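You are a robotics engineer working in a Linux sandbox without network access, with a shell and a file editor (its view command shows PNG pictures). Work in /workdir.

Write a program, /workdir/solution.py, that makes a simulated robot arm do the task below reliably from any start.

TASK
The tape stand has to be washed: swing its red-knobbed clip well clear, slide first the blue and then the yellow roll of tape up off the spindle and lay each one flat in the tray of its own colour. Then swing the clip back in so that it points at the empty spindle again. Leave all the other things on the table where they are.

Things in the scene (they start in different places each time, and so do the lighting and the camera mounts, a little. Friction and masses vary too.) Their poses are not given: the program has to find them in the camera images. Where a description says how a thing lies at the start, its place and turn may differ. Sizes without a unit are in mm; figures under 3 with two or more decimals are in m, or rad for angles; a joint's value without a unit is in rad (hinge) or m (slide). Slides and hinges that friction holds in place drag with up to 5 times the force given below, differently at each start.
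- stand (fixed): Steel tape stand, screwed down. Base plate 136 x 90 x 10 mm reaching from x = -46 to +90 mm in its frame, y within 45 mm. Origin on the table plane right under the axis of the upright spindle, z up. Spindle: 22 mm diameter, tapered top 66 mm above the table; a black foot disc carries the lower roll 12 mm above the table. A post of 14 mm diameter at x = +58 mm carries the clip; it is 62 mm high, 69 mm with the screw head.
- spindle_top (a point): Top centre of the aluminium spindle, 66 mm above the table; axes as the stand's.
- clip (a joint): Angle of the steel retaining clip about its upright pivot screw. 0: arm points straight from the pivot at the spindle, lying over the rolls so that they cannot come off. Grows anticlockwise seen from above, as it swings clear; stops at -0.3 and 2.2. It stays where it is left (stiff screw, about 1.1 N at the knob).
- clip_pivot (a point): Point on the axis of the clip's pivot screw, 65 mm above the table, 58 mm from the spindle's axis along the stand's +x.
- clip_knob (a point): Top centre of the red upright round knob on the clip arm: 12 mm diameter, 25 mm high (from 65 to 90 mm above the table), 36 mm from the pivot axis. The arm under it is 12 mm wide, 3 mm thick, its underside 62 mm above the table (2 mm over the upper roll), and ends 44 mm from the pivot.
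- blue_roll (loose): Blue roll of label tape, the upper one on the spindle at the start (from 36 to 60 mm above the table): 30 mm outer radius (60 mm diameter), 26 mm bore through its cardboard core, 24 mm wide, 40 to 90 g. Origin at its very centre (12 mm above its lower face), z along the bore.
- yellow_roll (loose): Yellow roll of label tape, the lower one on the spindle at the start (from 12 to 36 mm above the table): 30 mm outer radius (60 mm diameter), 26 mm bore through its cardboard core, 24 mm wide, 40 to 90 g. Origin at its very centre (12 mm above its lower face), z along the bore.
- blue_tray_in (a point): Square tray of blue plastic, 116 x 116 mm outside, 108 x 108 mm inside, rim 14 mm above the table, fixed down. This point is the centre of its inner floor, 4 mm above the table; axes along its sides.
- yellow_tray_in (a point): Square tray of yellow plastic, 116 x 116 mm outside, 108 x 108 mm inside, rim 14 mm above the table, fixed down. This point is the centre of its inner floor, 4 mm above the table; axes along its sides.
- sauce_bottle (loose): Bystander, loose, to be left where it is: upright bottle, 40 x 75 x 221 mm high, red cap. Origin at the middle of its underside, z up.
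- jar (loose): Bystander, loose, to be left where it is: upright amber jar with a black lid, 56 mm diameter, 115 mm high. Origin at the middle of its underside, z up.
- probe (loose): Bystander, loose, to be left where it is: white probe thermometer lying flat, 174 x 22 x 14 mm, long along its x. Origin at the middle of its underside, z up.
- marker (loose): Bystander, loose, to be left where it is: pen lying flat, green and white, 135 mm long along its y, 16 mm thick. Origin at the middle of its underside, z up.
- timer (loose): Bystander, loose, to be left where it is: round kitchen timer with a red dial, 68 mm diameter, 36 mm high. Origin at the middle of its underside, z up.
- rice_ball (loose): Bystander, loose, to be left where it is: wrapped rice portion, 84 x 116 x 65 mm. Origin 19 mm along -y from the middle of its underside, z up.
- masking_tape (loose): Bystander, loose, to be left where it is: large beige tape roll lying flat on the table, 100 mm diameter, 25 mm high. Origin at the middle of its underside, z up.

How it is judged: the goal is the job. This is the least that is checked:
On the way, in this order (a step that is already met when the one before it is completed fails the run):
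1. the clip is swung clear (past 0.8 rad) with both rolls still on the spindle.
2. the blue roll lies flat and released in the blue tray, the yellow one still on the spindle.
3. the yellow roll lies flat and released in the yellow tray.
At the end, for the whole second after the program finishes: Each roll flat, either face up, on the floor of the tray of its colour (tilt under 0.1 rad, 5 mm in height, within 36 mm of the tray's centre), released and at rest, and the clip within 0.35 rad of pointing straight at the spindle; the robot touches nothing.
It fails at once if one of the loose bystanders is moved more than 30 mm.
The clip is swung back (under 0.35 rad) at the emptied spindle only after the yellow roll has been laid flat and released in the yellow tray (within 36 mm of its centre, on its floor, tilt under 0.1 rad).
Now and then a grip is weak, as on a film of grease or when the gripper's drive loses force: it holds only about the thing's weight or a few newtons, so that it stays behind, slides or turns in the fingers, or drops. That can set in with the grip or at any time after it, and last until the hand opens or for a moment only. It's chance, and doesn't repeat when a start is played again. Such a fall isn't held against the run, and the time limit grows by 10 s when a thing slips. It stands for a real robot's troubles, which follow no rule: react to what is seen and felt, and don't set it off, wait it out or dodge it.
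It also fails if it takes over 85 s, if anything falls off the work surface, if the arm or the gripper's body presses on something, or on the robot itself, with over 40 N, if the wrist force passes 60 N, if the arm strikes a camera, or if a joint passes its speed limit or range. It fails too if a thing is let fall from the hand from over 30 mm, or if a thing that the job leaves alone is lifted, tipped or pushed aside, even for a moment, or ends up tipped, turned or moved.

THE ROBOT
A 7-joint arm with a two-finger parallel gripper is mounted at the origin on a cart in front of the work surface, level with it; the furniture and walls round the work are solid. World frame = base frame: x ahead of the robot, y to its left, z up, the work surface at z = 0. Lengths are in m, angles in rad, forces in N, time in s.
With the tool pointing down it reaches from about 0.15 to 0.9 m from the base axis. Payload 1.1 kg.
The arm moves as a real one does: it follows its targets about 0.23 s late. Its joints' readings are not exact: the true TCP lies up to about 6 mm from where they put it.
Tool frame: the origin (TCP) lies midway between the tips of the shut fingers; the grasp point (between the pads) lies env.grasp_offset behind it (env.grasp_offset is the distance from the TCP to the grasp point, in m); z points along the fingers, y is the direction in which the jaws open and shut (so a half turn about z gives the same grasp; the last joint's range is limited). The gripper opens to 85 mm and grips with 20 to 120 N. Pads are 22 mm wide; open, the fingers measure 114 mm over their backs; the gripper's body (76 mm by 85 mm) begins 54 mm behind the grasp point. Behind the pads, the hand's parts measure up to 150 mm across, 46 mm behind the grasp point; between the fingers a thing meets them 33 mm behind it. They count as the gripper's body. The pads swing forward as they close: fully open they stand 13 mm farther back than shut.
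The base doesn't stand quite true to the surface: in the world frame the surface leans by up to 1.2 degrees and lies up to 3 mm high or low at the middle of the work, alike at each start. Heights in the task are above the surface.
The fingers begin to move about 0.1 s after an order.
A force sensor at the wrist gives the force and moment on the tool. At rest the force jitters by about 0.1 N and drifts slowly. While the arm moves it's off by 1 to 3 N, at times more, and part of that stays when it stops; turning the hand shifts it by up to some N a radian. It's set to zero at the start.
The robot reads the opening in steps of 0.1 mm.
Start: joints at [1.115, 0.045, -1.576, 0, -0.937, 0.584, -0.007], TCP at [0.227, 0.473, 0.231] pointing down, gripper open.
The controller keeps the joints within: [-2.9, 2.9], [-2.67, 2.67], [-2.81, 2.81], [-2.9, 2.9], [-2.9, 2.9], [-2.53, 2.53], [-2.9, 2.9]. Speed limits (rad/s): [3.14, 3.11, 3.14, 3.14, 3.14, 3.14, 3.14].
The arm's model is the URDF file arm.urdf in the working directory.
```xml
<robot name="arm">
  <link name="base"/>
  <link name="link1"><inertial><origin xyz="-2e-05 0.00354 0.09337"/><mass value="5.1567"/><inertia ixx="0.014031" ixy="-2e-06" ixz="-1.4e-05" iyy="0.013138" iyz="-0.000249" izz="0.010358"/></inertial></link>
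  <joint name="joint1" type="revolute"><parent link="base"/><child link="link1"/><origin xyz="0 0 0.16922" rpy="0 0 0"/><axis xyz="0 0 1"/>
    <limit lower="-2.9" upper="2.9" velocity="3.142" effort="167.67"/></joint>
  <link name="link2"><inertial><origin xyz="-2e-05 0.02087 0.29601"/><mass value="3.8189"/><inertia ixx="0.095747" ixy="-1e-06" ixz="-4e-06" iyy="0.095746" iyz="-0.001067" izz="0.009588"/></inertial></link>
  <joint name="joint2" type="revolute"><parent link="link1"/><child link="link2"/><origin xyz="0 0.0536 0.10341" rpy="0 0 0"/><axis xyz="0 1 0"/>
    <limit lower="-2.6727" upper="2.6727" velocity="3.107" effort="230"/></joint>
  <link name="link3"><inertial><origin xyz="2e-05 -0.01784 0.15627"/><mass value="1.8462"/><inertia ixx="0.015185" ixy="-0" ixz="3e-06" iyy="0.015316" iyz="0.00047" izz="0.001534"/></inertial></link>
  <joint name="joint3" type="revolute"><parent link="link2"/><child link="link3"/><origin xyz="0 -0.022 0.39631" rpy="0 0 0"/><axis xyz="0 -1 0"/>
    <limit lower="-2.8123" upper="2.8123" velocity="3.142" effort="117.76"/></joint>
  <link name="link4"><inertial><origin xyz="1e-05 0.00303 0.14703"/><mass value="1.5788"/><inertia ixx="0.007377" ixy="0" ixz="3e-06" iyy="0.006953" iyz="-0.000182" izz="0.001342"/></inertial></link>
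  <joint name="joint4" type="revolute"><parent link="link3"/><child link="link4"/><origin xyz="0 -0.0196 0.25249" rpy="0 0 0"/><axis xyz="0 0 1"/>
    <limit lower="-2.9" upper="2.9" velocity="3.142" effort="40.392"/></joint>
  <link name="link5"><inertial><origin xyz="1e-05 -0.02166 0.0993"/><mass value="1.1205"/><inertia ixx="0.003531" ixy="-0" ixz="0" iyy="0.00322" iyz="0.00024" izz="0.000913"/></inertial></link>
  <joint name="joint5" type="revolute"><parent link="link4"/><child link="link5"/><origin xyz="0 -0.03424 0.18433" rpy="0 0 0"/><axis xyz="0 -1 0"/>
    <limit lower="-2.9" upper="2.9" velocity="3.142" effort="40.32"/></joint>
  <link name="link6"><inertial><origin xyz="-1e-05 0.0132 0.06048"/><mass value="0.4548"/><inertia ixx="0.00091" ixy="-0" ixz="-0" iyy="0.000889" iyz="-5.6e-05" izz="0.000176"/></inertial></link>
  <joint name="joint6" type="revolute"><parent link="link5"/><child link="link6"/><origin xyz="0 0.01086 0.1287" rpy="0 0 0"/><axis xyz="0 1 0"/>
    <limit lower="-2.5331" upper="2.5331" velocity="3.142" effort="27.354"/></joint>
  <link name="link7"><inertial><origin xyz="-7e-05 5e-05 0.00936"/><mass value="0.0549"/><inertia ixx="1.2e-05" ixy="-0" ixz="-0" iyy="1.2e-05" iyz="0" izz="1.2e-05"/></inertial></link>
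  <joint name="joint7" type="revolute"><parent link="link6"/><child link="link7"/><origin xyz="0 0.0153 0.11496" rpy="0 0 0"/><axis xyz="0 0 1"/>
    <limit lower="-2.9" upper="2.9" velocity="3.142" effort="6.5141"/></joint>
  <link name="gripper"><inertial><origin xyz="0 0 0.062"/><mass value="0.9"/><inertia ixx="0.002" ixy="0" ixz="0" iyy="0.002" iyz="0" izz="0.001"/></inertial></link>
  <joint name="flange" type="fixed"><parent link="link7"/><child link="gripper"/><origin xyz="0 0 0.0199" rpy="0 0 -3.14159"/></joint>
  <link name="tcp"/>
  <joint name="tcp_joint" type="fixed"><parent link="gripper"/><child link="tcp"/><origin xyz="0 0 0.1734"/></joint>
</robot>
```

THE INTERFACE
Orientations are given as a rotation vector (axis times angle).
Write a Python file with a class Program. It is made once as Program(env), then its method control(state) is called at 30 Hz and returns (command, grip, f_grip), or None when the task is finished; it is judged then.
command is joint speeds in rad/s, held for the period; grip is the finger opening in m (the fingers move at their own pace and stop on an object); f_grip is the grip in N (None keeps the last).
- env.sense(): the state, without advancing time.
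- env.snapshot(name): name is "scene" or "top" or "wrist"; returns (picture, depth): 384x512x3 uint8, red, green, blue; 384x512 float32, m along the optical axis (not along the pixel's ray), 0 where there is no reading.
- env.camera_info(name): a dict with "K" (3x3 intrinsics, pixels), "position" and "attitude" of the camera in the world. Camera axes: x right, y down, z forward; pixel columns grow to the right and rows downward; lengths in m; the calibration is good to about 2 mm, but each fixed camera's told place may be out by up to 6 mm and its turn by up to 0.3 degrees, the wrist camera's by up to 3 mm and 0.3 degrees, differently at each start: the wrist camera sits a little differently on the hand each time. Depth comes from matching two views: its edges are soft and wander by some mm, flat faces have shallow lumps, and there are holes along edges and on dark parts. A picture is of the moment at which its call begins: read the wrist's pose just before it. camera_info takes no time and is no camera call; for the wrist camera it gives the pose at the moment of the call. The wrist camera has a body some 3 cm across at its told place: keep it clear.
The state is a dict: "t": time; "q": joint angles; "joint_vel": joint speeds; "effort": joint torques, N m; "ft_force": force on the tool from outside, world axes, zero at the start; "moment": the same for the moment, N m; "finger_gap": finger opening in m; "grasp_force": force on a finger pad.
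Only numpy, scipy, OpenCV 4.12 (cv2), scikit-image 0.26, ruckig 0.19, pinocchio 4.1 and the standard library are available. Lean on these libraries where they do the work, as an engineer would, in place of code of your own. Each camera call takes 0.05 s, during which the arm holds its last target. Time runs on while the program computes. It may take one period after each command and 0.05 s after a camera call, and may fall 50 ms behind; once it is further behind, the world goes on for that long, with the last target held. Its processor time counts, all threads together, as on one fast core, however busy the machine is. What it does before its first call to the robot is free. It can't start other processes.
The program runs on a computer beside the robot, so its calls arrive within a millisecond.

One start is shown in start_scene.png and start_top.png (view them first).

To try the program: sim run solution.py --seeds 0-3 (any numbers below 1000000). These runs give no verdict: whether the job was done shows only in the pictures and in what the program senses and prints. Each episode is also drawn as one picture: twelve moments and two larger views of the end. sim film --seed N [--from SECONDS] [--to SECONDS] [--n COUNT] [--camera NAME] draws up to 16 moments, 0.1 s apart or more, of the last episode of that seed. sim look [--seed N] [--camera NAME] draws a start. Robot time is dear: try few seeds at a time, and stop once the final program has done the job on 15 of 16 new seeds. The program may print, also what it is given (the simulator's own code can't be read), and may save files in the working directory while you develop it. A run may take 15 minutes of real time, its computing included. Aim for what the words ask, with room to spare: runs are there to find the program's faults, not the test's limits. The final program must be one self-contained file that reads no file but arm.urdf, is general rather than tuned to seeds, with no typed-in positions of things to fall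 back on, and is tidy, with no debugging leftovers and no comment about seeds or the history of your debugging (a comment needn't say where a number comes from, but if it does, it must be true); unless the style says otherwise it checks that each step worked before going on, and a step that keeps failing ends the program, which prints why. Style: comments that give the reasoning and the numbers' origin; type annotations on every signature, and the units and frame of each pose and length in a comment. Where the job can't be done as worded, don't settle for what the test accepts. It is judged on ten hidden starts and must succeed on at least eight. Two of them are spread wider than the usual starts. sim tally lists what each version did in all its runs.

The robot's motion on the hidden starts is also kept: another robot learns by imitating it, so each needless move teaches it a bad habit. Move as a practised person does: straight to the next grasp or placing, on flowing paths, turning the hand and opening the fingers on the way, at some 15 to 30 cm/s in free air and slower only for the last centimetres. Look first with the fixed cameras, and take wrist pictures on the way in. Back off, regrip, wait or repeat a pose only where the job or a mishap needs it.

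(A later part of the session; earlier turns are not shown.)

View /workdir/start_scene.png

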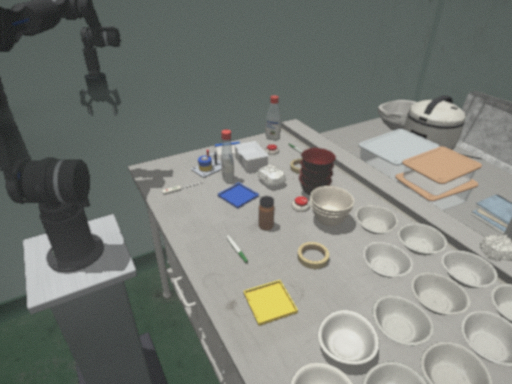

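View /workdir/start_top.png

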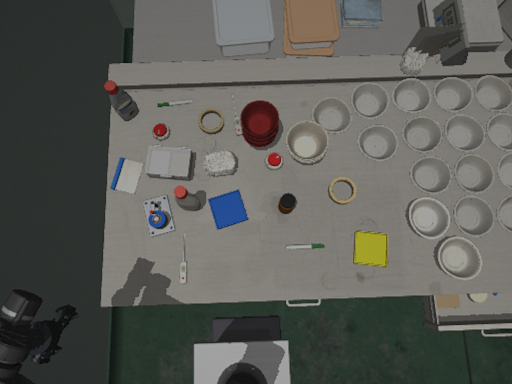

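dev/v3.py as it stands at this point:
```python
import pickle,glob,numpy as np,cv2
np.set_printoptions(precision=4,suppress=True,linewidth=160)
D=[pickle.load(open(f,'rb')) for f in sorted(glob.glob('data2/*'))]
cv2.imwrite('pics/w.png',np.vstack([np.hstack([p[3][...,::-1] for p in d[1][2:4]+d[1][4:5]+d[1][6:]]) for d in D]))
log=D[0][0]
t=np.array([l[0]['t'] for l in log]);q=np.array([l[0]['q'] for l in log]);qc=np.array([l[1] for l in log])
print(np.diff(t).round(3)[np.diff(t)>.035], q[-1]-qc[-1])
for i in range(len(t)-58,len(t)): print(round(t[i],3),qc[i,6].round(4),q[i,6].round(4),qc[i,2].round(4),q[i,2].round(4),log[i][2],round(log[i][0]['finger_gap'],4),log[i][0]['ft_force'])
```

```bash
cd /workdir; cat > solution.py <<'E'
"""Clear the tape stand: swing the clip out, lay each roll in its tray, swing the clip back.

The fixed cameras give the layout and a height map of the clutter. One wrist picture on the way in
to each target corrects it, and one more checks each step while the fingers open.

Units are m, rad, s and N. Unless a comment says otherwise, positions are in the TABLE frame: the
base frame levelled to the work surface as the top camera sees it, z = 0 on the surface.
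A hand `Pose` is [x, y, z, yaw, pitch] of the TCP in that frame. The fingers point down at pitch 0,
yaw is the heading of the tool's x (the wrist camera's side), and a positive pitch leans the hand
about the jaw axis towards that side.
"""
from __future__ import annotations

from collections.abc import Callable, Generator, Iterator
from dataclasses import dataclass, replace
from pathlib import Path
from typing import Any

import cv2
import numpy as np
import pinocchio as pin
from scipy.interpolate import BSpline
from scipy.ndimage import minimum_filter1d
from scipy.optimize import least_squares
from scipy.spatial.transform import Rotation

Array = np.ndarray
Pose = np.ndarray                    # [x, y, z, yaw, pitch], see above
Step = Generator[None, None, Any]    # a piece of the job; it yields once per control period

DT = 1 / 30
TRIES = 4                            # attempts at one step before giving up
UP = np.array([0.0, 0.0, 1.0])

# The things, from the task description (m; heights above the surface, x and y in the stand's frame).
PLATE_HALF, PLATE_CENTRE_X, PLATE_TOP = np.array([0.068, 0.045]), 0.022, 0.010
SPINDLE_RADIUS, SPINDLE_TOP = 0.011, 0.066
PIVOT_X, PIVOT_TOP = 0.058, 0.069
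KNOB_ARM, KNOB_RADIUS, KNOB_FOOT, KNOB_TOP = 0.036, 0.006, 0.065, 0.090
ROLL_RADIUS, ROLL_BORE, ROLL_HALF = 0.030, 0.013, 0.012
ROLL_SEAT = {"blue": 0.048, "yellow": 0.024}     # height of each roll's centre on the spindle
TRAY_HALF, TRAY_FLOOR, TRAY_RIM = 0.058, 0.004, 0.014

# The hand (m, tool frame).
GAP_OPEN, PAD_HALF = 0.085, 0.011
TIP_BACK_OPEN = 0.013                # the finger tips stand this far behind the TCP when fully open
TIP_BACK_ROLL = 0.005                # the same on a roll, estimated from the fingers' circular swing

# How the job is done.
CLIP_OPEN, CLIP_SHUT = 1.5, 0.0      # rad; at 1.5 the knob is 66 mm from the spindle, clear of the hand
CLIP_TOLERANCE = 0.2                 # rad; well inside the 0.35 allowed
GAP_AROUND_KNOB = 0.032              # 10 mm of room each side of the knob on the way in and out
GAP_ON_KNOB = 0.0135                 # the knob needs play: pinched, it would bind hand to pivot
KNOB_TCP_HEIGHT = 0.074              # 16 mm of knob between the pads, tips 5 mm above the screw head
TIP_PAST_CENTRE = 0.005              # the tips reach past a roll's middle but end 7 mm above its foot
GAP_RELEASE = 0.074                  # frees the roll, and the fingers stay well inside the tray's rim
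GRIP_FORCE = 40.0                    # N; ample for 90 g plus the drag of the spindle
OVER_STAND = KNOB_TOP + 0.006        # tip height from which the hand may move sideways at the stand
OVER_TABLE = 0.045                   # the same elsewhere: above pens, tray rims and a laid roll
BUMP_FORCE, TOUCH_FORCE = 12.0, 5.0  # N; both above the sensor's error of 1 to 3 N in motion

# Motion.
CRUISE, ACCEL, BRAKE = 0.28, 0.7, 1.2            # m/s, m/s^2, m/s^2
METRIC = np.array([1, 1, 1, 0.14, 0.2])          # path length per unit of pose: 2 rad/s of yaw at cruise
JOINT_SPEED = 2.6                                # rad/s; the limits are 3.11 and more
WRIST_RANGE = 2.7                                # rad; what plans may use of the last joint's 2.9
WORK_LOW, WORK_HIGH = np.array([0.2, -0.8]), np.array([0.95, 0.8])   # x, y: the surface within reach


class Failure(Exception):
    """A step keeps failing; the message says why."""


def wrap(angle: float) -> float:
    """The same angle (rad) within +-pi."""
    return (angle + np.pi) % (2 * np.pi) - np.pi


def heading(angle: float) -> Array:
    """Level unit vector at `angle` (rad) from +x."""
    return np.array([np.cos(angle), np.sin(angle), 0.0])


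def ease(u: Array) -> Array:
    """Smooth step from 0 to 1 as u goes from 0 to 1."""
    u = np.clip(u, 0, 1)
    return u * u * (3 - 2 * u)


def tool_axes(pose: Pose) -> Array:
    """Rotation matrix (or matrices, for a stack of poses) from the tool frame to the table frame."""
    yaw, pitch = pose[..., 3], pose[..., 4]
    cy, sy, cp, sp = np.cos(yaw), np.sin(yaw), np.cos(pitch), np.sin(pitch)
    rows = [cy * cp, sy, -cy * sp, sy * cp, -cy, -sy * sp, -sp, 0 * cy, -cp]
    return np.stack(rows, -1).reshape(*np.shape(yaw), 3, 3)


# ------------------------------------------------------------------------------------------ things

@dataclass
class Stand:
    origin: Array    # m, table frame: on the surface under the spindle
    yaw: float       # rad: heading from the spindle to the pivot
    clip: float      # rad: the clip's angle

    @property
    def pivot(self) -> Array:
        """Foot of the clip's axis (m, table frame)."""
        return self.origin + PIVOT_X * heading(self.yaw)

    def knob(self, clip: float) -> Array:
        """Point on the surface under the knob (m, table frame) at a clip angle (rad)."""
        return self.pivot - KNOB_ARM * heading(self.yaw + clip)

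    def holds(self, roll: Roll) -> bool:
        """Whether the roll is threaded on the spindle (2 mm of play, the rest is for measuring)."""
        offset = roll.centre - self.origin
        return np.hypot(*offset[:2]) < 0.008 and offset[2] < SPINDLE_TOP and roll.tilt < 0.2


@dataclass
class Tray:
    origin: Array    # m, table frame: on the surface under the tray's centre
    yaw: float       # rad: heading of one side

    def holds(self, roll: Roll) -> bool:
        """Whether the roll lies flat on the floor; a little stricter than the task's 0.1 rad and 5 mm."""
        offset = roll.centre - self.origin
        return (np.hypot(*offset[:2]) < 0.035 and roll.tilt < 0.08
                and abs(offset[2] - TRAY_FLOOR - ROLL_HALF) < 0.004)


@dataclass
class Roll:
    centre: Array    # m, table frame (tool frame while it is carried)
    axis: Array      # unit vector along the bore, same frame

    @property
    def tilt(self) -> float:
        """Angle (rad) between the bore and the frame's z."""
        return float(np.arccos(min(1.0, abs(self.axis[2]))))

    def distance(self, points: Array) -> Array:
        """Signed distance (m) of points in the same frame from the roll's surface."""
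        offset = points - self.centre
        along = offset @ self.axis
        radius = np.sqrt(np.maximum((offset * offset).sum(1) - along ** 2, 0))
        radial, axial = np.maximum(radius - ROLL_RADIUS, ROLL_BORE - radius), np.abs(along) - ROLL_HALF
        return np.hypot(np.maximum(radial, 0), np.maximum(axial, 0)) + np.minimum(np.maximum(radial, axial), 0)

    def seen_from(self, frame: pin.SE3) -> Roll:
        """The roll in the coordinates of `frame`."""
        return Roll(frame.actInv(self.centre), frame.rotation.T @ self.axis)


# -------------------------------------------------------------------------------------- perception

class View:
    """One colour and depth picture, with a point (m, table frame) for each pixel."""

    # OpenCV hue range (0..180) and least saturation. Both hold in shadow; the saturation keeps out
    # the tinted bench and the beige masking tape, and red's narrow hue the rolls' cardboard cores.
    COLOURS = {"blue": (100, 122, 110), "yellow": (18, 38, 135), "red": (171, 186, 110)}

    def __init__(self, picture: Array, depth: Array, intrinsics: Array, camera: pin.SE3) -> None:
        """`camera` is the camera's pose in the table frame, `depth` is in m along its axis."""
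        self.hsv = cv2.cvtColor(picture, cv2.COLOR_RGB2HSV)
        self.depth, self.valid, self.focal = depth, depth > 0, intrinsics[0, 0]
        self.eye = camera.translation.copy()
        unproject = (camera.rotation @ np.linalg.inv(intrinsics)).astype(np.float32)
        rows, columns = (np.arange(n, dtype=np.float32)[:, None] for n in depth.shape)
        self.rays = (rows * unproject[:, 1] + unproject[:, 2])[:, None] + columns * unproject[:, 0]
        self.points = self.rays * depth[..., None] + self.eye.astype(np.float32)
        self.z = self.points[..., 2]

    def coloured(self, colour: str) -> Array:
        """Mask of the pixels of a colour."""
        low, high, saturation = self.COLOURS[colour]
        hue = self.hsv[..., 0]
        in_range = (hue >= low) & (hue <= high) | (hue <= high - 180)
        return in_range & (self.hsv[..., 1] >= saturation) & (self.hsv[..., 2] >= 25)

    def near(self, centre: Array, radius: float) -> Array:
        """Mask of the readings within a level distance (m) of `centre`."""
        dx, dy = (self.points[..., i] - np.float32(centre[i]) for i in (0, 1))
        return self.valid & (dx * dx + dy * dy < radius ** 2)

    def in_reach(self) -> Array:
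        """Mask of the readings over the part of the surface that the arm works on."""
        x, y = self.points[..., 0], self.points[..., 1]
        return self.valid & (x > WORK_LOW[0]) & (x < WORK_HIGH[0]) & (y > WORK_LOW[1]) & (y < WORK_HIGH[1])

    def on_level(self, mask: Array, z: float) -> Array:
        """Where the masked pixels' rays meet the height z (m): sharper than depth at an outline."""
        rays = self.rays[mask]
        return self.eye + rays * ((z - self.eye[2]) / rays[:, 2:])

    def area(self, mask: Array) -> float:
        """Area (m^2) that the masked readings cover, square to the line of sight."""
        return float(((self.depth[mask] / self.focal) ** 2).sum())

    def surface_height(self, centre: Array) -> float | None:
        """z (m) of the bare surface round `centre`; it takes up the arm's local height error."""
        z = self.z[self.near(centre, 0.15) & ~self.near(centre, 0.085)]
        z = z[np.abs(z) < 0.02]
        if len(z) < 500:
            return None
        return float(np.median(z[np.abs(z - np.median(z)) < 0.004]))


def blobs(mask: Array, least: int) -> Iterator[Array]:
    """The connected parts of a mask that have `least` pixels or more."""
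    count, labels, stats, _ = cv2.connectedComponentsWithStats(mask.astype(np.uint8))
    return (labels == i for i in range(1, count) if stats[i, cv2.CC_STAT_AREA] >= least)


def fit_table(top: View) -> pin.SE3:
    """The table frame in the base frame, from a view whose points are in the base frame."""
    points = top.points[top.in_reach() & (np.abs(top.z) < 0.03)][::3].astype(float)
    design = np.c_[points[:, :2], np.ones(len(points))]
    bare = np.ones(len(points), bool)
    for band in (0.012, 0.008, 0.005, 0.004, 0.004):     # m; shrinks to twice the depth noise
        plane = np.linalg.lstsq(design[bare], points[bare, 2], rcond=None)[0]
        bare = np.abs(design @ plane - points[:, 2]) < band
    return pin.SE3(pin.exp3(np.array([plane[1], -plane[0], 0.0])), plane[2] * UP)


def camera_offset(wrist: View, hand: pin.SE3) -> Array:
    """How far (m, tool frame) the wrist camera sits from its told place, from the open pads it sees.

    The pads' inner faces lie evenly about y = 0 and their flanks at x = PAD_HALF, so whatever
    else is measured is the mount's error. That would otherwise exceed a roll's 2 mm of play.
    """
    points = (wrist.points[wrist.valid & (wrist.depth < 0.17)] - hand.translation) @ hand.rotation
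    x, y, z = points.T
    errors = []
    for side in (1, -1):
        pad = (z > -0.042) & (z < -0.020) & (np.abs(x) < 0.02) & (np.abs(side * y - GAP_OPEN / 2) < 0.012)
        face = side * y[pad & (np.abs(x) < 0.006)]
        if len(face) < 50:
            return np.zeros(3)
        inner = np.median(face[face < np.percentile(face, 30) + 0.003])
        flank = x[pad & (np.abs(side * y - inner - 0.004) < 0.002)]
        if len(flank) < 50:
            return np.zeros(3)
        errors.append([np.median(flank) - PAD_HALF, side * inner, 0.0])
    return -np.mean(errors, 0)


def find_tray(view: View, colour: str) -> Tray | None:
    """The flat square patch of a colour that best matches a tray's size, in a fixed view."""
    best, least_misfit = None, 0.04      # m, both sides together
    mask = view.coloured(colour)
    low = view.in_reach() & (np.abs(view.z) < 0.025)
    for blob in blobs(mask, 150):
        if low[blob].mean() < 0.6:
            continue
        outline = view.on_level(blob, TRAY_RIM)[:, :2].astype(np.float32)
        centre, size, degrees = cv2.minAreaRect(outline)
        misfit = np.abs(np.array(size) - 2 * TRAY_HALF).sum()
        if misfit < least_misfit:
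            best, least_misfit = Tray(np.r_[centre, 0.0], np.radians(degrees)), misfit
    return best


def find_clip(view: View, stand: Stand) -> float | None:
    """The clip's angle (rad), from the middle of the red knob's silhouette."""
    middle = stand.origin[2] + (KNOB_FOOT + KNOB_TOP) / 2
    offsets = (view.on_level(view.coloured("red"), middle) - stand.pivot)[:, :2]
    offsets = offsets[np.abs(np.linalg.norm(offsets, axis=1) - KNOB_ARM) < 0.018]
    if len(offsets) < 4:
        return None
    x, y = -offsets.mean(0)
    angle = wrap(np.arctan2(y, x) - stand.yaw)
    return angle if -0.8 < angle < 2.7 else None     # the stops, with 0.5 rad for measuring


def find_stand(view: View) -> Stand | None:
    """The stand in a fixed view: a raised blue disc, with the clip's ridge leading to the post."""
    top = ROLL_SEAT["blue"] + ROLL_HALF
    raised = view.in_reach() & (view.z > 0.04) & (view.z < 0.1)
    for blob in blobs(view.coloured("blue"), 40):
        if raised[blob].mean() < 0.4:
            continue
        centre, radius = cv2.minEnclosingCircle(view.on_level(blob, top)[:, :2].astype(np.float32))
        origin = np.r_[centre, 0.0]
        ridge = raised & view.near(origin, 0.072) & ~view.near(origin, 0.046)
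        if abs(radius - ROLL_RADIUS) > 0.012 or ridge.sum() < 4:
            continue
        x, y = np.median(view.points[ridge][:, :2], 0) - centre
        stand = Stand(origin, np.arctan2(y, x), 0.0)
        clip = find_clip(view, stand)
        if clip is not None:
            return replace(stand, clip=clip)
    return None


def fit_rectangle(view: View, inside: Array, bare: Array, guess: Array, half: Array) -> Array | None:
    """Fit [x, y, yaw] (m, rad) of a rectangle with half sides `half` (m) to the rim of a mask.

    Only the rim that borders on `bare` surface counts, so that whatever hides a part does no harm.
    """
    rim = inside & (cv2.dilate((bare & ~inside).astype(np.uint8), np.ones((3, 3), np.uint8)) > 0)
    points = view.points[rim][:, :2].astype(float)
    if len(points) < 100:
        return None
    points = points[::1 + len(points) // 400]

    def outside(place: Array) -> Array:
        """Distance (m) of each point beyond the rectangle, along its two axes."""
        c, s = np.cos(place[2]), np.sin(place[2])
        return np.abs((points - place[:2]) @ np.array([[c, -s], [s, c]])) - half

    place = guess
    for noise in (0.008, 0.0015):        # m; wide to capture the outline, then the edges' own wander
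        place = least_squares(lambda p: outside(p).max(1), place, loss="cauchy", f_scale=noise,
                              x_scale=[1, 1, 15], max_nfev=15, ftol=1e-4).x
    beyond = outside(place)
    on_rim = np.abs(beyond.max(1)) < 0.004
    sides_seen = np.bincount(beyond[on_rim].argmax(1), minlength=2)
    return place if on_rim.mean() > 0.6 and sides_seen.min() >= 20 else None


def refine_stand(view: View, stand: Stand) -> Stand | None:
    """The stand in a wrist view, from the outline of its base plate and from the knob."""
    centre = stand.origin + PLATE_CENTRE_X * heading(stand.yaw)
    surface = view.surface_height(centre)
    if surface is None:
        return None
    around, height = view.near(centre, 0.105), view.z - surface
    plate = around & (np.abs(height - PLATE_TOP) < PLATE_TOP / 2)
    bare = around & (np.abs(height) < PLATE_TOP / 2)
    place = fit_rectangle(view, plate, bare, np.r_[centre[:2], stand.yaw], PLATE_HALF)
    if place is None:
        return None
    stand = Stand(np.r_[place[:2], surface] - PLATE_CENTRE_X * heading(place[2]), place[2], stand.clip)
    clip = find_clip(view, stand)
    return None if clip is None else replace(stand, clip=clip)


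def refine_tray(view: View, tray: Tray, colour: str) -> Tray | None:
    """The tray in a wrist view; if its outline is hidden, only its height is corrected."""
    surface = view.surface_height(tray.origin)
    if surface is None:
        return None
    around, height, coloured = view.near(tray.origin, 0.11), view.z - surface, view.coloured(colour)
    low = around & (height < TRAY_RIM + 0.004)
    guess = np.r_[tray.origin[:2], tray.yaw]
    place = fit_rectangle(view, low & coloured, low & ~coloured, guess, np.full(2, TRAY_HALF))
    place = guess if place is None else place
    return Tray(np.r_[place[:2], surface], place[2])


def fit_roll(points: Array, eye: Array) -> Roll | None:
    """Fit a roll in any attitude to surface points seen from `eye` (m, table frame)."""
    points = points[::1 + len(points) // 300].astype(float)
    mean = points.mean(0)
    noise = 0.001 + 0.002 * np.linalg.norm(eye - mean)       # m; depth noise grows with range
    top = np.percentile(points[:, 2], 90)
    normal = np.linalg.eigh(np.cov(points.T))[1][:, 0]
    normal *= np.sign(normal @ (eye - mean))
    narrow = np.r_[np.linalg.eigh(np.cov(points[:, :2].T))[1][:, 0], 0.0]
    starts = [Roll(np.r_[mean[:2], top - ROLL_HALF], UP),            # flat
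              Roll(mean - ROLL_HALF * normal, normal),               # leaning
              Roll(np.r_[mean[:2], top - ROLL_RADIUS], narrow)]      # on its edge
    best, best_share = None, 0.65
    for start in starts:
        across = np.linalg.svd(start.axis[None])[2][1:]

        def roll_at(p: Array, start: Roll = start, across: Array = across) -> Roll:
            """The start moved by p[:3] (m) and tipped by p[3:] (m at the roll's rim)."""
            axis = start.axis + p[3:] @ across / ROLL_RADIUS
            return Roll(start.centre + p[:3], axis / np.linalg.norm(axis))

        fit = least_squares(lambda p: roll_at(p).distance(points), np.zeros(5), loss="cauchy",
                            f_scale=noise, x_scale=0.005, max_nfev=15, ftol=1e-3)
        share = np.mean(np.abs(fit.fun) < 1.5 * noise)
        if share > best_share:
            best, best_share = roll_at(fit.x), share
        if best_share > 0.88:
            break
    return best


def find_roll(view: View, colour: str, hint: Array, radius: float) -> Roll | None:
    """The roll of a colour nearest to `hint`, within a level `radius` of it (m, table frame)."""
    surface = view.surface_height(hint) or 0.0
    # Above the rim's height, nothing of the roll's colour can be its tray.
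    mask = view.coloured(colour) & view.near(hint, radius + ROLL_RADIUS) & (view.z > surface + TRAY_RIM + 0.004)
    patches = [blob for blob in blobs(mask, 25) if view.area(blob) > 4e-4]       # a sixth of a face
    middles = sorted((np.median(view.points[blob], 0) for blob in patches),
                     key=lambda middle: np.linalg.norm(middle - hint))
    points = view.points[mask]
    for middle in middles[:3]:
        roll = fit_roll(points[np.linalg.norm(points - middle, axis=1) < 0.055], view.eye)
        if roll is not None:
            return roll
    return None


# ---------------------------------------------------------------------------------------- planning

class Clutter:
    """Height maps of what the hand must pass, grown so that one lookup tests one part of the hand."""

    CELL, PART_RADIUS = 0.005, 0.02      # m
    HEADROOM = 0.025                     # m kept above clutter, whose tops the soft depth rounds off
    MARGINS = ((0.012, 10.0), (0.035, 1.0))      # sideways margin (m) and the weight of intruding on it
    # Undersides of upright 20 mm discs that cover the hand (m, tool frame), after its stated sizes.
    PARTS = np.array(
        [(0, y, -0.005) for y in (-0.038, 0, 0.038)]                                     # fingers
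        + [(0, y, -0.045) for y in (-0.057, 0.057)]                                      # knuckles
        + [(0.025 * np.cos(a), 0.025 * np.sin(a), -0.07) for a in np.arange(6) * np.pi / 3]    # body
        + [(x, 0.003, -0.122) for x in (0.05, 0.078)]                                    # camera
        + [(0.035 * np.cos(a), 0.035 * np.sin(a), z)
           for a in np.arange(6) * np.pi / 3 for z in (-0.17, -0.26)])                   # wrist
    ROLL_PARTS = np.array([(x, 0, TIP_PAST_CENTRE) for x in (-0.012, 0.012)])

    def __init__(self, views: list[View], stand: Stand, hand: Array) -> None:
        """`hand` is the TCP (m, table frame) at the time of the views; the robot is left out."""
        heights = np.zeros(self.cells(WORK_HIGH)[::-1] + 1, np.float32)
        plate_centre = stand.origin + PLATE_CENTRE_X * heading(stand.yaw)
        for view in views:
            # Across a jump in depth the readings hang in mid air.
            spread = cv2.morphologyEx(view.depth, cv2.MORPH_GRADIENT, np.ones((3, 3), np.uint8))
            looks_down = view.rays[..., 2] < -0.8
            solid = view.in_reach() & (view.z > 0.02) & (view.z < 0.4) & ((spread < 0.04) | looks_down)
            solid &= ~(view.near(plate_centre, 0.075) & (view.z < KNOB_TOP + 0.015))
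            solid &= ~(view.near(hand, 0.13) & (view.z > hand[2] - 0.03))
            points = view.points[solid]
            column, row = self.cells(points[:, :2]).T
            np.maximum.at(heights, (row, column), points[:, 2] + self.HEADROOM)
        self.maps = []
        for margin, _ in self.MARGINS:
            size = 2 * round((self.PART_RADIUS + margin) / self.CELL) + 1
            self.maps.append(cv2.dilate(heights, cv2.getStructuringElement(cv2.MORPH_ELLIPSE, (size, size))))

    def cells(self, xy: Array) -> Array:
        """[column, row] of the map cells under points (m, table frame)."""
        return np.rint((np.clip(xy, WORK_LOW, WORK_HIGH) - WORK_LOW) / self.CELL).astype(int)

    def intrusion(self, poses: Array, stand: Stand | None = None, loaded: bool = False) -> Array:
        """For each pose, how deep (m, weighted) the hand is within the margins; 0 when it is clear."""
        parts = np.r_[self.PARTS, self.ROLL_PARTS] if loaded else self.PARTS
        points = poses[..., None, :3] + parts @ np.swapaxes(tool_axes(poses), -1, -2)
        cells, z = self.cells(points[..., :2]), points[..., 2]
        depth = np.zeros(poses.shape[:-1])
        for heights, (_, weight) in zip(self.maps, self.MARGINS):
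            needed = heights[cells[..., 1], cells[..., 0]]
            depth += weight * np.where(needed > 0, needed - z, 0).max(-1, initial=0)
        if stand is not None:
            # The stand is measured closely, so 5 mm of margin will do.
            for foot, radius, top in ((stand.origin, ROLL_RADIUS, SPINDLE_TOP), (stand.pivot, 0.009, PIVOT_TOP),
                                      (stand.knob(stand.clip), KNOB_RADIUS, KNOB_TOP)):
                dx, dy = points[..., 0] - foot[0], points[..., 1] - foot[1]
                over = dx * dx + dy * dy < (radius + self.PART_RADIUS + 0.005) ** 2
                depth += self.MARGINS[0][1] * np.where(over, foot[2] + top + 0.005 - z, 0).max(-1, initial=0)
        return depth


def arch(start: Pose, end: Pose, leave_up: bool, cost: Callable[[Array], Array]) -> Array:
    """Poses along the shortest clear curve from `start` that comes down upright on `end`.

    The candidates are cubic splines that differ in height and in how far they bow to one side;
    `cost` gives each pose's intrusion (m).
    """
    chord = (end - start)[:2]
    span = np.linalg.norm(chord)
    sideways = np.r_[-chord[1], chord[0], 0.0] / max(span, 1e-6)
    bend = min(0.05, 0.3 * span)         # m of upright tangent, which sets the bends' radius
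    candidates = []
    for level in (0.0, 0.13, 0.16, 0.2, 0.24, 0.29):         # m; the last clears the tall bottle
        first = np.r_[start[:2], max(start[2] + bend * leave_up, level)]
        last = np.r_[end[:2], max(end[2] + bend, level)]
        for bow in (0.0, 0.04, -0.04, 0.08, -0.08, 0.13, -0.13, 0.19, -0.19):
            middle = [first + share * (last - first) + bow * sideways for share in (0.25, 0.75)]
            candidates.append([start[:3], first, *middle, last, end[:3]])
    spline = BSpline([0, 0, 0, 0, 1 / 3, 2 / 3, 1, 1, 1, 1], np.eye(6), 3)

    def sample(controls: Array, count: int) -> tuple[Array, Array]:
        """Poses along the curves, turning evenly with the way made, and their step lengths (m)."""
        points = spline(np.linspace(0, 1, count)) @ controls
        steps = np.linalg.norm(np.diff(points, axis=-2, prepend=points[..., :1, :]), axis=-1)
        share = ease(steps.cumsum(-1) / np.maximum(steps.sum(-1, keepdims=True), 1e-6))
        return np.concatenate([points, start[3:] + share[..., None] * (end - start)[3:]], -1), steps

    poses, steps = sample(np.array(candidates), 32)
    too_close = np.maximum(0.28 - np.hypot(poses[..., 0], poses[..., 1]), 0)     # m; the arm folds tightly there
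    total = (steps * (1 + 100 * (cost(poses) + too_close))).sum(-1)
    return sample(np.array(candidates[total.argmin()]), 200)[0]


class Course:
    """Poses to run through without a stop. Lengths along it are in m, turning counted by METRIC."""

    def __init__(self, poses: Array, speed: float = CRUISE, slide: float = 0.0) -> None:
        """`speed` is the top speed (m/s); the first `slide` m are taken gently."""
        way = np.r_[0, np.linalg.norm(np.diff(poses, axis=0) * METRIC, axis=1).cumsum()]
        self.length = max(way[-1], 1e-4)
        self.marks = np.linspace(0, self.length, max(4, int(self.length / 0.002)))
        self.poses = np.stack([np.interp(self.marks, way, column) for column in poses.T], 1)
        spacing = self.marks[1]
        curvature = np.linalg.norm(np.gradient(np.gradient(self.poses * METRIC, axis=0), axis=0), axis=1) / spacing ** 2
        limit = np.minimum(speed, np.sqrt(BRAKE / (curvature + 1e-9)).clip(0.08))
        limit = np.minimum(minimum_filter1d(limit, 7), 0.025 + 3.0 * (self.length - self.marks))    # ease in
        limit[self.marks < slide] = limit[self.marks < slide].clip(max=0.13)
        for i in range(len(limit) - 2, -1, -1):
            limit[i] = min(limit[i], np.sqrt(limit[i + 1] ** 2 + 2 * ACCEL * spacing))
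        self.limit, self.done, self.speed = limit, 0.0, 0.0
        self.halt = self.length          # the hand comes to rest here

    @property
    def at_rest(self) -> bool:
        return self.done >= self.halt

    def advance(self) -> Pose:
        """The pose one period further on."""
        left = max(self.halt - self.done, 0.0)
        self.speed = min(self.speed + ACCEL * DT, np.interp(self.done, self.marks, self.limit),
                         np.sqrt(2 * BRAKE * left))
        self.done = min(self.done + self.speed * DT, max(self.halt, self.done))
        return np.array([np.interp(self.done, self.marks, column) for column in self.poses.T])

    def brake(self) -> None:
        """Come to rest as soon as is smooth."""
        self.halt = min(self.halt, self.done + self.speed ** 2 / (2 * BRAKE))

    def bend_to(self, end: Pose, by: float) -> None:
        """Shift the rest of the course smoothly to a new end; the shift is complete at length `by`."""
        by = min(max(by, self.done + 0.02), self.length)
        self.poses += ease((self.marks - self.done) / max(by - self.done, 1e-6))[:, None] * (end - self.poses[-1])


class Arm:
    """Turns a course into joint speeds."""

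    LIMITS = np.array([2.9, 2.67, 2.81, 2.9, 2.9, 2.53, 2.9]) - 0.04     # rad, just inside the controller's

    def __init__(self, q: Array) -> None:
        self.model = pin.buildModelFromUrdf(str(find_urdf()))
        self.data, self.tcp = self.model.createData(), self.model.getFrameId("tcp")
        self.table = pin.SE3.Identity()      # the table frame in the base frame
        self.posture, self.q = q.copy(), q.copy()    # rad: the joints at the start, and their target
        self.course: Course | None = None
        self.target = self.pose_at(q, q[0] - q[6])

    def hand(self, q: Array) -> pin.SE3:
        """The tool frame in the table frame at joint angles q (rad)."""
        pin.framesForwardKinematics(self.model, self.data, q)
        return self.table.actInv(self.data.oMf[self.tcp])

    def pose_at(self, q: Array, yaw_near: float) -> Pose:
        """The pose at joint angles q, with the yaw (rad) on the same turn as `yaw_near`."""
        hand = self.hand(q)
        axes = hand.rotation
        yaw = np.arctan2(axes[0, 1], -axes[1, 1])
        return np.r_[hand.translation, yaw_near + wrap(yaw - yaw_near), np.arctan2(-axes[2, 0], -axes[2, 2])]

    def hold(self, q: Array) -> None:
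        """Stay at the measured joints q; this takes back the lead that the target has on the arm."""
        self.target = self.pose_at(q, self.target[3])
        self.course = Course(np.array([self.target, self.target]))

    def command(self) -> Array:
        """Joint speeds (rad/s) for the next period."""
        if self.course is None:
            return np.zeros(7)
        self.target = self.course.advance()
        goal = self.table * pin.SE3(tool_axes(self.target), self.target[:3])
        q = self.q.copy()
        # The spare freedom keeps the forearm's roll and the wrist's bend as they are at the start.
        drift = np.array([0, 0, 0, 1, 0, 1, 0]) * (self.posture - q) * min(0.15, self.course.speed)
        for _ in range(3):
            jacobian = pin.computeFrameJacobian(self.model, self.data, q, self.tcp, pin.LOCAL_WORLD_ALIGNED)
            now = pin.updateFramePlacement(self.model, self.data, self.tcp)
            error = np.r_[goal.translation - now.translation, pin.log3(goal.rotation @ now.rotation.T)]
            step = jacobian.T @ np.linalg.solve(jacobian @ jacobian.T + 1e-4 * np.eye(6), error - jacobian @ drift)
            q, drift = np.clip(q + step + drift, -self.LIMITS, self.LIMITS), np.zeros(7)
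        speeds = (q - self.q) / DT
        speeds /= max(1.0, np.abs(speeds).max() / JOINT_SPEED)
        self.q += speeds * DT
        return speeds


def find_urdf() -> Path:
    """The arm's model: in the working directory, or else beside this file."""
    local = Path("arm.urdf")
    return local if local.exists() else Path(__file__).with_name("arm.urdf")


def wrist_angle(poses: Array) -> Array:
    """The last joint's angle (rad) at upright poses: the base's turn less the hand's yaw."""
    return np.arctan2(poses[..., 1], poses[..., 0]) - poses[..., 3]


# ----------------------------------------------------------------------------------------- the job

class Program:
    def __init__(self, env: Any) -> None:
        cv2.setNumThreads(1)
        self.env = env
        self.state = env.sense()
        self.arm = Arm(np.array(self.state["q"]))
        self.grip = GAP_OPEN                 # m, ordered finger opening
        self.camera_shift = np.zeros(3)      # m, tool frame: correction to the wrist camera's place
        self.leave_height = 0.0              # m: the TCP rises straight to this before it moves sideways
        self.stand: Stand
        self.trays: dict[str, Tray] = {}
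        self.clutter: Clutter
        self.job = self.run()

    def control(self, state: dict[str, Any]) -> tuple[Array, float, float] | None:
        self.state = state
        try:
            next(self.job)
        except StopIteration:
            return None
        except Failure as failure:
            print(f"Stopped at {state['t']:.1f} s: {failure}")
            return None
        return self.arm.command(), self.grip, GRIP_FORCE

    def run(self) -> Step:
        self.survey()
        yield from self.swing_clip(CLIP_OPEN)
        for colour in ("blue", "yellow"):
            yield from self.move_roll(colour)
        yield from self.swing_clip(CLIP_SHUT)
        yield from self.rise_to(self.leave_height + 0.025)
        print(f"Done at {self.state['t']:.1f} s: both rolls in their trays, clip at {self.stand.clip:.2f} rad.")

    # Sensing.

    @property
    def gap(self) -> float:
        """Measured finger opening (m)."""
        return self.state["finger_gap"]

    def pose(self) -> Pose:
        """The hand's measured pose."""
        return self.arm.pose_at(self.state["q"], self.arm.target[3])

    def look(self, name: str = "wrist") -> View:
        """Take a picture; `self.state` is then of the moment it shows."""
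        self.state = self.env.sense()
        info = self.env.camera_info(name)
        picture, depth = self.env.snapshot(name)
        camera = self.arm.table.actInv(
            pin.SE3(Rotation.from_rotvec(info["attitude"]).as_matrix(), np.array(info["position"], float)))
        if name == "wrist":
            camera.translation += self.arm.hand(self.state["q"]).rotation @ self.camera_shift
        return View(picture, depth, np.array(info["K"]), camera)

    def survey(self) -> None:
        """Find the surface, the stand, the trays and the clutter before the arm moves."""
        self.arm.table = fit_table(self.look("top"))
        self.arm.target = self.pose()
        self.camera_shift = camera_offset(self.look(), self.arm.hand(self.state["q"]))
        for _ in range(TRIES):
            top, scene = self.look("top"), self.look("scene")
            found = {f"{c} tray": find_tray(top, c) or find_tray(scene, c) for c in ROLL_SEAT}
            found["stand"] = find_stand(top) or find_stand(scene)
            missing = [name for name, thing in found.items() if thing is None]
            if not missing:
                self.stand, self.trays = found["stand"], {c: found[f"{c} tray"] for c in ROLL_SEAT}
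                self.clutter = Clutter([top, scene], self.stand, self.arm.target[:3])
                return
        raise Failure(f"the fixed cameras do not show the {' or the '.join(missing)}")

    # Moving.

    def wait(self, seconds: float, until: Callable[[], bool] = lambda: False) -> Step:
        """Let the arm and fingers go on for `seconds`, or until the condition holds."""
        end = self.state["t"] + seconds
        while self.state["t"] < end and not until():
            yield

    def arrive(self, within: float, alarm: Callable[[], bool] = lambda: False) -> Step:
        """Run the course until the lagging hand is `within` (m) of its end; False on an alarm."""
        course = self.arm.course
        while not course.at_rest:
            if alarm():
                return False
            yield
        yield from self.wait(0.6, lambda: alarm() or np.linalg.norm((self.pose() - self.arm.target) * METRIC) < within)
        return not alarm()

    def come_to_rest(self) -> Step:
        """Brake along the present course."""
        self.arm.course.brake()
        yield from self.arrive(0.004)

    def rise_to(self, height: float) -> Step:
        """Move the TCP straight up to a height (m)."""
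        top = self.arm.target.copy()
        top[2] = max(top[2], height)
        self.arm.course = Course(np.array([self.arm.target, top]))
        yield from self.arrive(0.005)

    def force_watch(self, limit: float) -> Callable[[], bool]:
        """An alarm for the wrist force changing by `limit` (N) from what it is now."""
        tare = np.array(self.state["ft_force"])
        return lambda: np.linalg.norm(self.state["ft_force"] - tare) > limit

    def easiest(self, options: Array, extra: Array | float = 0.0, stand: Stand | None = None) -> int:
        """Index of the pose sequence (option, step, pose) with most room and least turning.

        Costs are in rad of turning: 10 mm inside the wide margin counts as much as 1 rad.
        """
        wrist = np.abs(wrist_angle(options)).max(1)
        turning = np.abs(options[:, 0, 3] - self.arm.target[3]) + 0.3 * wrist
        room = 100 * self.clutter.intrusion(options, stand).max(1)
        return int(np.argmin(turning + room + extra + 1e4 * (wrist > WRIST_RANGE)))

    def set_course(self, goal: Pose, enter_height: float, loaded: bool) -> float:
        """Plan: straight up, an arch, and straight down from `enter_height` (m) to the goal.

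        Returns the length along the course (m) at which the way down begins.
        """
        start = self.arm.target
        leave, enter = start.copy(), goal.copy()
        leave[2], enter[2] = max(start[2], self.leave_height), max(goal[2], enter_height)
        if np.linalg.norm(((goal - start) * METRIC)[[0, 1, 3, 4]]) < 0.008:      # already above the goal
            enter[2] = np.clip(enter[2], goal[2], max(start[2], goal[2]))
            poses = np.array([start, enter, goal])
        else:
            curve = arch(leave, enter, leave[2] > start[2], lambda p: self.clutter.intrusion(p, self.stand, loaded))
            poses = np.vstack([start, curve, goal])
        self.arm.course = Course(poses, slide=(leave[2] - start[2]) * loaded)
        self.leave_height = 0.0
        return self.arm.course.length - (enter[2] - goal[2])

    def approach(self, goal: Pose, enter_height: float, correct: Callable[[View], Pose | None],
                 lost: Callable[[], bool] | None = None) -> Step:
        """Travel to the top of the way down to `goal`, which `correct` renews from a wrist picture.

        `lost` is given when a roll is carried. Returns True with the hand still moving, or False
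        if the picture does not show the target or the roll is lost.
        """
        loaded, lost = lost is not None, lost or (lambda: False)
        entry = self.set_course(goal, enter_height, loaded)
        course = self.arm.course
        course.halt = entry              # no going down unseen
        # 8 cm before the entry the target is in view, and there is still room to bend the course.
        yield from self.wait(20, lambda: lost() or course.done >= entry - 0.08)
        for _ in range(2 * TRIES):
            if lost():
                return False
            seen = correct(self.look())
            if seen is not None:
                break
            yield from self.wait(0.25, lost)
        else:
            return False
        if np.linalg.norm((seen - goal) * METRIC) < 0.015 + 0.5 * (entry - course.done):
            course.bend_to(seen, entry)
            course.halt = course.length
        else:
            yield from self.come_to_rest()
            entry = self.set_course(seen, enter_height + max(0.0, seen[2] - goal[2]), loaded)
        yield from self.wait(20, lambda: lost() or self.arm.course.done >= entry)
        return not lost()

    def descend(self, within: float) -> Step:
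        """Finish an approach with the empty hand; if it meets something, stop and return False."""
        if (yield from self.arrive(within, self.force_watch(BUMP_FORCE))):
            return True
        self.arm.hold(self.state["q"])
        yield
        return False

    # The clip.

    def knob_pose(self, clip: float, turn: float) -> Pose:
        """The hand round the knob at a clip angle, jaws along its arc; `turn` is a multiple of pi."""
        return np.r_[self.stand.knob(clip) + KNOB_TCP_HEIGHT * UP, self.stand.yaw + clip + turn, 0.0]

    def see_stand(self, view: View) -> bool:
        """Renew the stand and the clip's angle from a wrist view, if it shows them."""
        stand = refine_stand(view, self.stand)
        self.stand = stand or self.stand
        return stand is not None

    def swing_clip(self, angle: float) -> Step:
        """Take the knob loosely between the pads and lead it round to `angle` (rad)."""
        for _ in range(TRIES):
            turns = np.pi * np.arange(-3, 4)
            sweeps = [[self.knob_pose(a, t) for a in np.linspace(self.stand.clip, angle, 6)] for t in turns]
            turn = turns[self.easiest(np.array(sweeps))]

            def correct(view: View, turn: float = turn) -> Pose | None:
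                return self.knob_pose(self.stand.clip, turn) if self.see_stand(view) else None

            self.narrow_to = GAP_AROUND_KNOB
            if not (yield from self.approach(self.knob_pose(self.stand.clip, turn),
                                             self.stand.origin[2] + OVER_STAND, correct)):
                why = "the wrist camera does not show the stand and its knob"
                continue
            clear = self.stand.origin[2] + OVER_STAND
            if not (yield from self.descend(0.006)):
                why = "the fingers meet something on the way down to the knob"
                yield from self.rise_to(clear + 0.03)
                continue
            self.grip = GAP_ON_KNOB
            yield from self.wait(0.5, lambda: self.gap < GAP_ON_KNOB + 0.012)     # shut before the arm responds
            self.arm.course = Course(np.array(
                [self.arm.target] + [self.knob_pose(a, turn) for a in np.linspace(self.stand.clip, angle, 80)[1:]]), 0.22)
            # The screw drags with up to 5.5 N; far more means that the clip is jammed.
            if not (yield from self.arrive(0.008, self.force_watch(2 * BUMP_FORCE))):
                self.arm.hold(self.state["q"])
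            self.grip, self.leave_height = GAP_AROUND_KNOB, clear
            yield from self.wait(0.4, lambda: self.gap > GAP_ON_KNOB + 0.002)
            clip = find_clip(self.look(), self.stand)
            self.stand.clip = angle if clip is None else clip
            if clip is not None and abs(clip - angle) < CLIP_TOLERANCE:
                return
            why = "the knob is not seen after the swing" if clip is None else f"it stays at {clip:.2f} rad"
            yield from self.rise_to(clear + 0.03)
        raise Failure(f"the clip could not be swung to {angle} rad: {why}")

    # The rolls.

    def move_roll(self, colour: str) -> Step:
        """Bring a roll from the spindle to its tray, taking it up again wherever a slip leaves it."""
        roll = Roll(self.stand.origin + ROLL_SEAT[colour] * UP, UP)
        for _ in range(TRIES + 1):
            held = yield from self.pick(colour, roll)
            if held is None:
                why = "it could not be gripped"
            elif (yield from self.lay(colour, held)):
                why = "it does not lie flat in its tray"
                roll = find_roll(self.look(), colour, self.trays[colour].origin, 0.06)
                if roll is not None and self.trays[colour].holds(roll):
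                    return
            else:
                why = "it slipped from the fingers"
            print(f"{self.state['t']:.1f} s: {colour} roll: {why}.")
            roll = yield from self.search(colour)
            if self.trays[colour].holds(roll):
                return
        raise Failure(f"the {colour} roll is not in its tray after {TRIES + 1} attempts: {why}")

    def search(self, colour: str) -> Step:
        """After a mishap, open the hand and return the roll once it lies still."""
        self.grip = GAP_OPEN
        yield from self.come_to_rest()
        yield from self.wait(0.7, lambda: self.gap > GAP_OPEN - 0.005)
        last, misses = None, 0
        for _ in range(25):
            hint = self.pose()[:3] * [1, 1, 0] if last is None else last.centre
            for name, radius in (("wrist", 0.3), ("top", 1.0), ("scene", 1.0)):
                roll = find_roll(self.look(name), colour, hint, radius)
                if roll is not None:
                    break
            if roll is None:
                misses += 1
                if misses > TRIES:
                    break
                yield from self.rise_to(min(self.arm.target[2] + 0.07, 0.33))    # the hand may hide it
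                continue
            still = 0.003 if name == "wrist" else 0.008      # m; what each camera can resolve
            if last is not None and np.linalg.norm(roll.centre - last.centre) < still:
                return roll
            last = roll
            yield from self.wait(0.2)
        raise Failure(f"no camera shows the {colour} roll at rest")

    def spindle_grasp(self, roll: Roll, yaw: float | None = None) -> Pose:
        """Grasp centred on the spindle, so that the bore slides off freely; `yaw` (rad) if chosen."""
        tcp = np.r_[self.stand.origin[:2], roll.centre[2] - TIP_PAST_CENTRE - TIP_BACK_ROLL]
        if yaw is not None:
            return np.r_[tcp, yaw, 0.0]
        # With the jaws within -0.45..0.3 rad of square to the plate, the knuckles pass post and knob.
        yaws = self.stand.yaw + np.add.outer(np.pi * np.arange(-3, 4), np.linspace(-0.45, 0.3, 6)).ravel()
        options = np.array([[np.r_[tcp, yaw, 0.0]] for yaw in yaws])
        return options[self.easiest(options), 0]

    def loose_grasp(self, roll: Roll, view: View | None) -> Pose:
        """Grasp across the diameter of a roll that has fallen; `view` shows what lies round it."""
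        around = np.empty((0, 3))
        if view is not None:
            around = view.points[view.near(roll.centre, 0.08) & (view.z < roll.centre[2] + 0.05)][::4]
            around = around[roll.distance(around) > 0.007]
        options, costs = [], []
        # On its edge, either face may be turned up.
        for axis in (a for a in (roll.axis, -roll.axis) if a[2] > -0.2):
            lean = np.arctan2(axis[1], axis[0])
            for yaw in lean + np.arange(-36, 37) * np.pi / 12:
                askew = abs(axis @ heading(yaw + np.pi / 2))     # the closing pads square up to 0.3 rad of this
                if askew > 0.3 or abs(wrist_angle(np.r_[roll.centre, yaw])) > WRIST_RANGE:
                    continue
                pitch = np.clip(np.arctan2(axis @ heading(yaw), axis[2]), -0.6, 0.6) * (roll.tilt > 0.08)
                axes = tool_axes(np.r_[roll.centre, yaw, pitch])
                x, y, z = ((around - roll.centre) @ axes).T
                under = np.sort(z[(np.abs(x) < PAD_HALF + 0.004) & (np.abs(np.abs(y) - 0.045) < 0.015)])
                # The tips end 4 mm short of whatever lies under them; stray readings are skipped.
                reach = min(TIP_PAST_CENTRE, under[8] - 0.004) if len(under) > 8 else TIP_PAST_CENTRE
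                tcp = roll.centre + (max(reach, -0.005) + TIP_BACK_ROLL) * axes[:, 2]
                options.append([np.r_[tcp, yaw, pitch]])
                costs.append(8 * askew + 300 * (TIP_PAST_CENTRE - reach))
        return options[self.easiest(np.array(options), np.array(costs), self.stand)][0]

    def pick(self, colour: str, roll: Roll) -> Step:
        """Grip the roll; returns it in the tool frame, or None."""
        threaded = self.stand.holds(roll)
        goal = self.spindle_grasp(roll) if threaded else self.loose_grasp(roll, None)

        def correct(view: View) -> Pose | None:
            nonlocal roll
            seen = find_roll(view, colour, roll.centre, 0.06)
            if seen is None:
                return None
            roll = seen
            if threaded:
                self.see_stand(view)
            if self.stand.holds(roll):
                return self.spindle_grasp(roll, goal[3] if threaded else None)
            return self.loose_grasp(roll, view)

        def clear_height() -> float:
            """TCP height (m) at which the open tips are above the roll and, if near it, the stand."""
            by_stand = np.linalg.norm((roll.centre - self.stand.origin)[:2]) < 0.14
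            return max(roll.centre[2] + 0.045, by_stand * (self.stand.origin[2] + OVER_STAND - TIP_BACK_OPEN))

        self.grip = GAP_OPEN
        if not (yield from self.approach(goal, clear_height(), correct)):
            return None
        if not (yield from self.descend(0.004)):
            yield from self.rise_to(clear_height() + 0.03)
            return None
        self.grip = 0.0
        yield from self.wait(0.8, lambda: self.state["grasp_force"] > 10 or self.gap < 2 * ROLL_RADIUS - 0.008)
        if abs(self.gap - 2 * ROLL_RADIUS) > 0.007:
            self.grip = GAP_OPEN
            yield from self.wait(0.3)
            yield from self.rise_to(clear_height() + 0.03)
            return None
        # The roll's foot must pass the spindle's tip even if it has slid 12 mm down the pads.
        foot = SPINDLE_TOP + 0.014 if self.stand.holds(roll) else roll.centre[2] + OVER_TABLE - ROLL_HALF
        self.leave_height = self.stand.origin[2] + foot + ROLL_HALF - TIP_PAST_CENTRE - TIP_BACK_ROLL
        return roll.seen_from(self.arm.hand(self.state["q"]))

    def laying_pose(self, tray: Tray, held: Roll, yaw: float | None = None) -> Pose:
        """The pose that sets a roll (tool frame) down in the middle of a tray; `yaw` (rad) if chosen."""
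        axis = held.axis * (1 if held.axis[2] < 0 else -1)
        turned = np.arctan2(axis[0], -axis[2])       # rad about the jaw axis
        # Past 0.7 rad the hand's body would near the table; the roll settles the rest of the way.
        pitch = np.clip(-turned, -0.7, 0.7) * (abs(turned) > 0.04)
        tilt = abs(turned + pitch) * (pitch != 0)
        height = TRAY_FLOOR + ROLL_HALF * np.cos(tilt) + ROLL_RADIUS * np.sin(tilt)
        yaws = self.arm.target[3] + np.arange(-12, 13) * np.pi / 12 if yaw is None else np.array([yaw])
        options = np.array([np.r_[0, 0, 0, y, pitch] for y in yaws])
        options[:, :3] = tray.origin + height * UP - tool_axes(options) @ held.centre
        lowest = tray.origin[2] + TRAY_FLOOR + 0.003 + PAD_HALF * abs(np.sin(pitch)) - TIP_BACK_ROLL * np.cos(pitch)
        options[:, 2] = options[:, 2].clip(lowest)
        return options[self.easiest(options[:, None])]

    def lay(self, colour: str, held: Roll) -> Step:
        """Carry the gripped roll (tool frame) to its tray and let go; False if it slips out before."""
        for _ in range(TRIES):
            gripped = self.gap
            goal = self.laying_pose(self.trays[colour], held)

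            def slipped(gripped: float = gripped) -> bool:
                return self.gap < gripped - 0.005

            def correct(view: View, goal: Pose = goal) -> Pose | None:
                nonlocal held
                tray = refine_tray(view, self.trays[colour], colour)
                if tray is None:
                    return None
                hand = self.arm.hand(self.state["q"])
                seen = find_roll(view, colour, hand.act(held.centre), 0.02)
                if seen is not None and np.linalg.norm(seen.centre - hand.act(held.centre)) < 0.03:
                    held = seen.seen_from(hand)      # it may have slid or turned in the fingers
                self.trays[colour] = tray
                return self.laying_pose(tray, held, goal[3])

            if (yield from self.approach(goal, goal[2] + OVER_TABLE - 0.01, correct, slipped)):
                if not (yield from self.arrive(0.0015, self.force_watch(TOUCH_FORCE))):
                    self.arm.hold(self.state["q"])
                self.grip = GAP_RELEASE
                self.leave_height = self.arm.target[2] + OVER_TABLE - 0.01
                yield from self.wait(0.4, lambda: self.gap > gripped + 0.003)
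                return True
            if not slipped():
                continue
            pose = self.pose()
            if np.linalg.norm(pose[:2] - self.stand.origin[:2]) < 0.015 and pose[2] < SPINDLE_TOP + 0.005:
                return False             # left behind: open before the fingers shut on the spindle
            yield from self.come_to_rest()
            yield from self.wait(0.5, lambda: self.gap < ROLL_HALF)
            if self.gap < ROLL_HALF:     # otherwise it has only shifted and is still held
                return False
        raise Failure(f"the {colour} roll cannot be brought over its tray")
E
python - <<'E'
s=open('/workdir/solution.py').read()
s=s.replace("            self.narrow_to = GAP_AROUND_KNOB\n","            self.grip_on_way = GAP_AROUND_KNOB\n")
s=s.replace("""        self.camera_shift = np.zeros(3) ""","""        self.grip_on_way: float | None = None    # m: opening to take once the hand has risen clear
        self.camera_shift = np.zeros(3) """)
s=s.replace("""        loaded, lost = lost is not None, lost or (lambda: False)
        entry""","""        loaded, lost = lost is not None, lost or (lambda: False)
        clear = self.leave_height
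        entry""")
s=s.replace("""        # 8 cm before the entry""","""        if opening is not None:          # fingers may open at once, but close only when they are clear
            yield from self.wait(2, lambda: opening >= self.grip or self.pose()[2] > clear - 0.005)
            self.grip = opening
        # 8 cm before the entry""")
s=s.replace("            self.grip_on_way = GAP_AROUND_KNOB\n","").replace("        self.grip_on_way: float | None = None    # m: opening to take once the hand has risen clear\n","")
s=s.replace("lost: Callable[[], bool] | None = None) -> Step:","opening: float | None = None, lost: Callable[[], bool] | None = None) -> Step:")
s=s.replace("OVER_STAND, correct)):","OVER_STAND, correct, GAP_AROUND_KNOB)):")
s=s.replace("""        self.grip = GAP_OPEN
        if not (yield from self.approach(goal, clear_height(), correct)):""","""        if not (yield from self.approach(goal, clear_height(), correct, GAP_OPEN)):""")
s=s.replace("correct, slipped)):","correct, lost=slipped)):")
s=s.replace("""        `lost` is given when a roll is carried. Returns True with the hand still moving, or False
        if the picture does not show the target or the roll is lost.""","""        An empty hand takes the `opening` (m) on the way; a loaded one watches `lost`. Returns True
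        with the hand still moving, or False if the target is not seen or the roll is lost.""")
open('/workdir/solution.py','w').write(s)
E
cat > dev/t1.py <<'E'
import pickle,glob,numpy as np,cv2,sys,time,pinocchio as pin
sys.path.insert(0,'.')
import solution as S
np.set_printoptions(precision=4,suppress=True,linewidth=160)
class Env:
    def __init__(s,d): s.d=d
    def sense(s): return s.d['st']
    def camera_info(s,n): return s.d[n][0]
    def snapshot(s,n): return s.d[n][1:]
ims=[]
for f in sorted(glob.glob('data/*')):
    d=pickle.load(open(f,'rb'));p=S.Program(Env(d));t=time.process_time();p.survey();t1=time.process_time()
    g=p.knob_pose(p.stand.clip,0);p.set_course(g,.096,False);t2=time.process_time()
    sc=p.look('scene')
    print(p.stand,[t.origin[:2] for t in p.trays.values()],round(t1-t,3),round(t2-t1,3),S.find_stand(sc),[S.find_tray(sc,c) is not None for c in p.trays], S.find_roll(p.look('top'),'blue',np.array([.5,0,0]),1).centre)
    im=cv2.applyColorMap((p.clutter.maps[0]/.3*255).clip(0,255).astype(np.uint8),cv2.COLORMAP_TURBO)
    for c in p.clutter.cells(p.arm.course.poses[:,:2]): cv2.circle(im,tuple(map(int,c)),0,(255,255,255))
    for t in p.trays.values(): cv2.circle(im,tuple(map(int,p.clutter.cells(t.origin[:2]))),10,(255,255,255))
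    ims.append(im.transpose(1,0,2)[::-1,::-1])
cv2.imwrite('pics/w.png',cv2.resize(np.vstack([np.hstack(ims[i:i+4]) for i in range(0,16,4)]),None,fx=1.5,fy=1.5))
E
OPENBLAS_NUM_THREADS=1 python dev/t1.py
```

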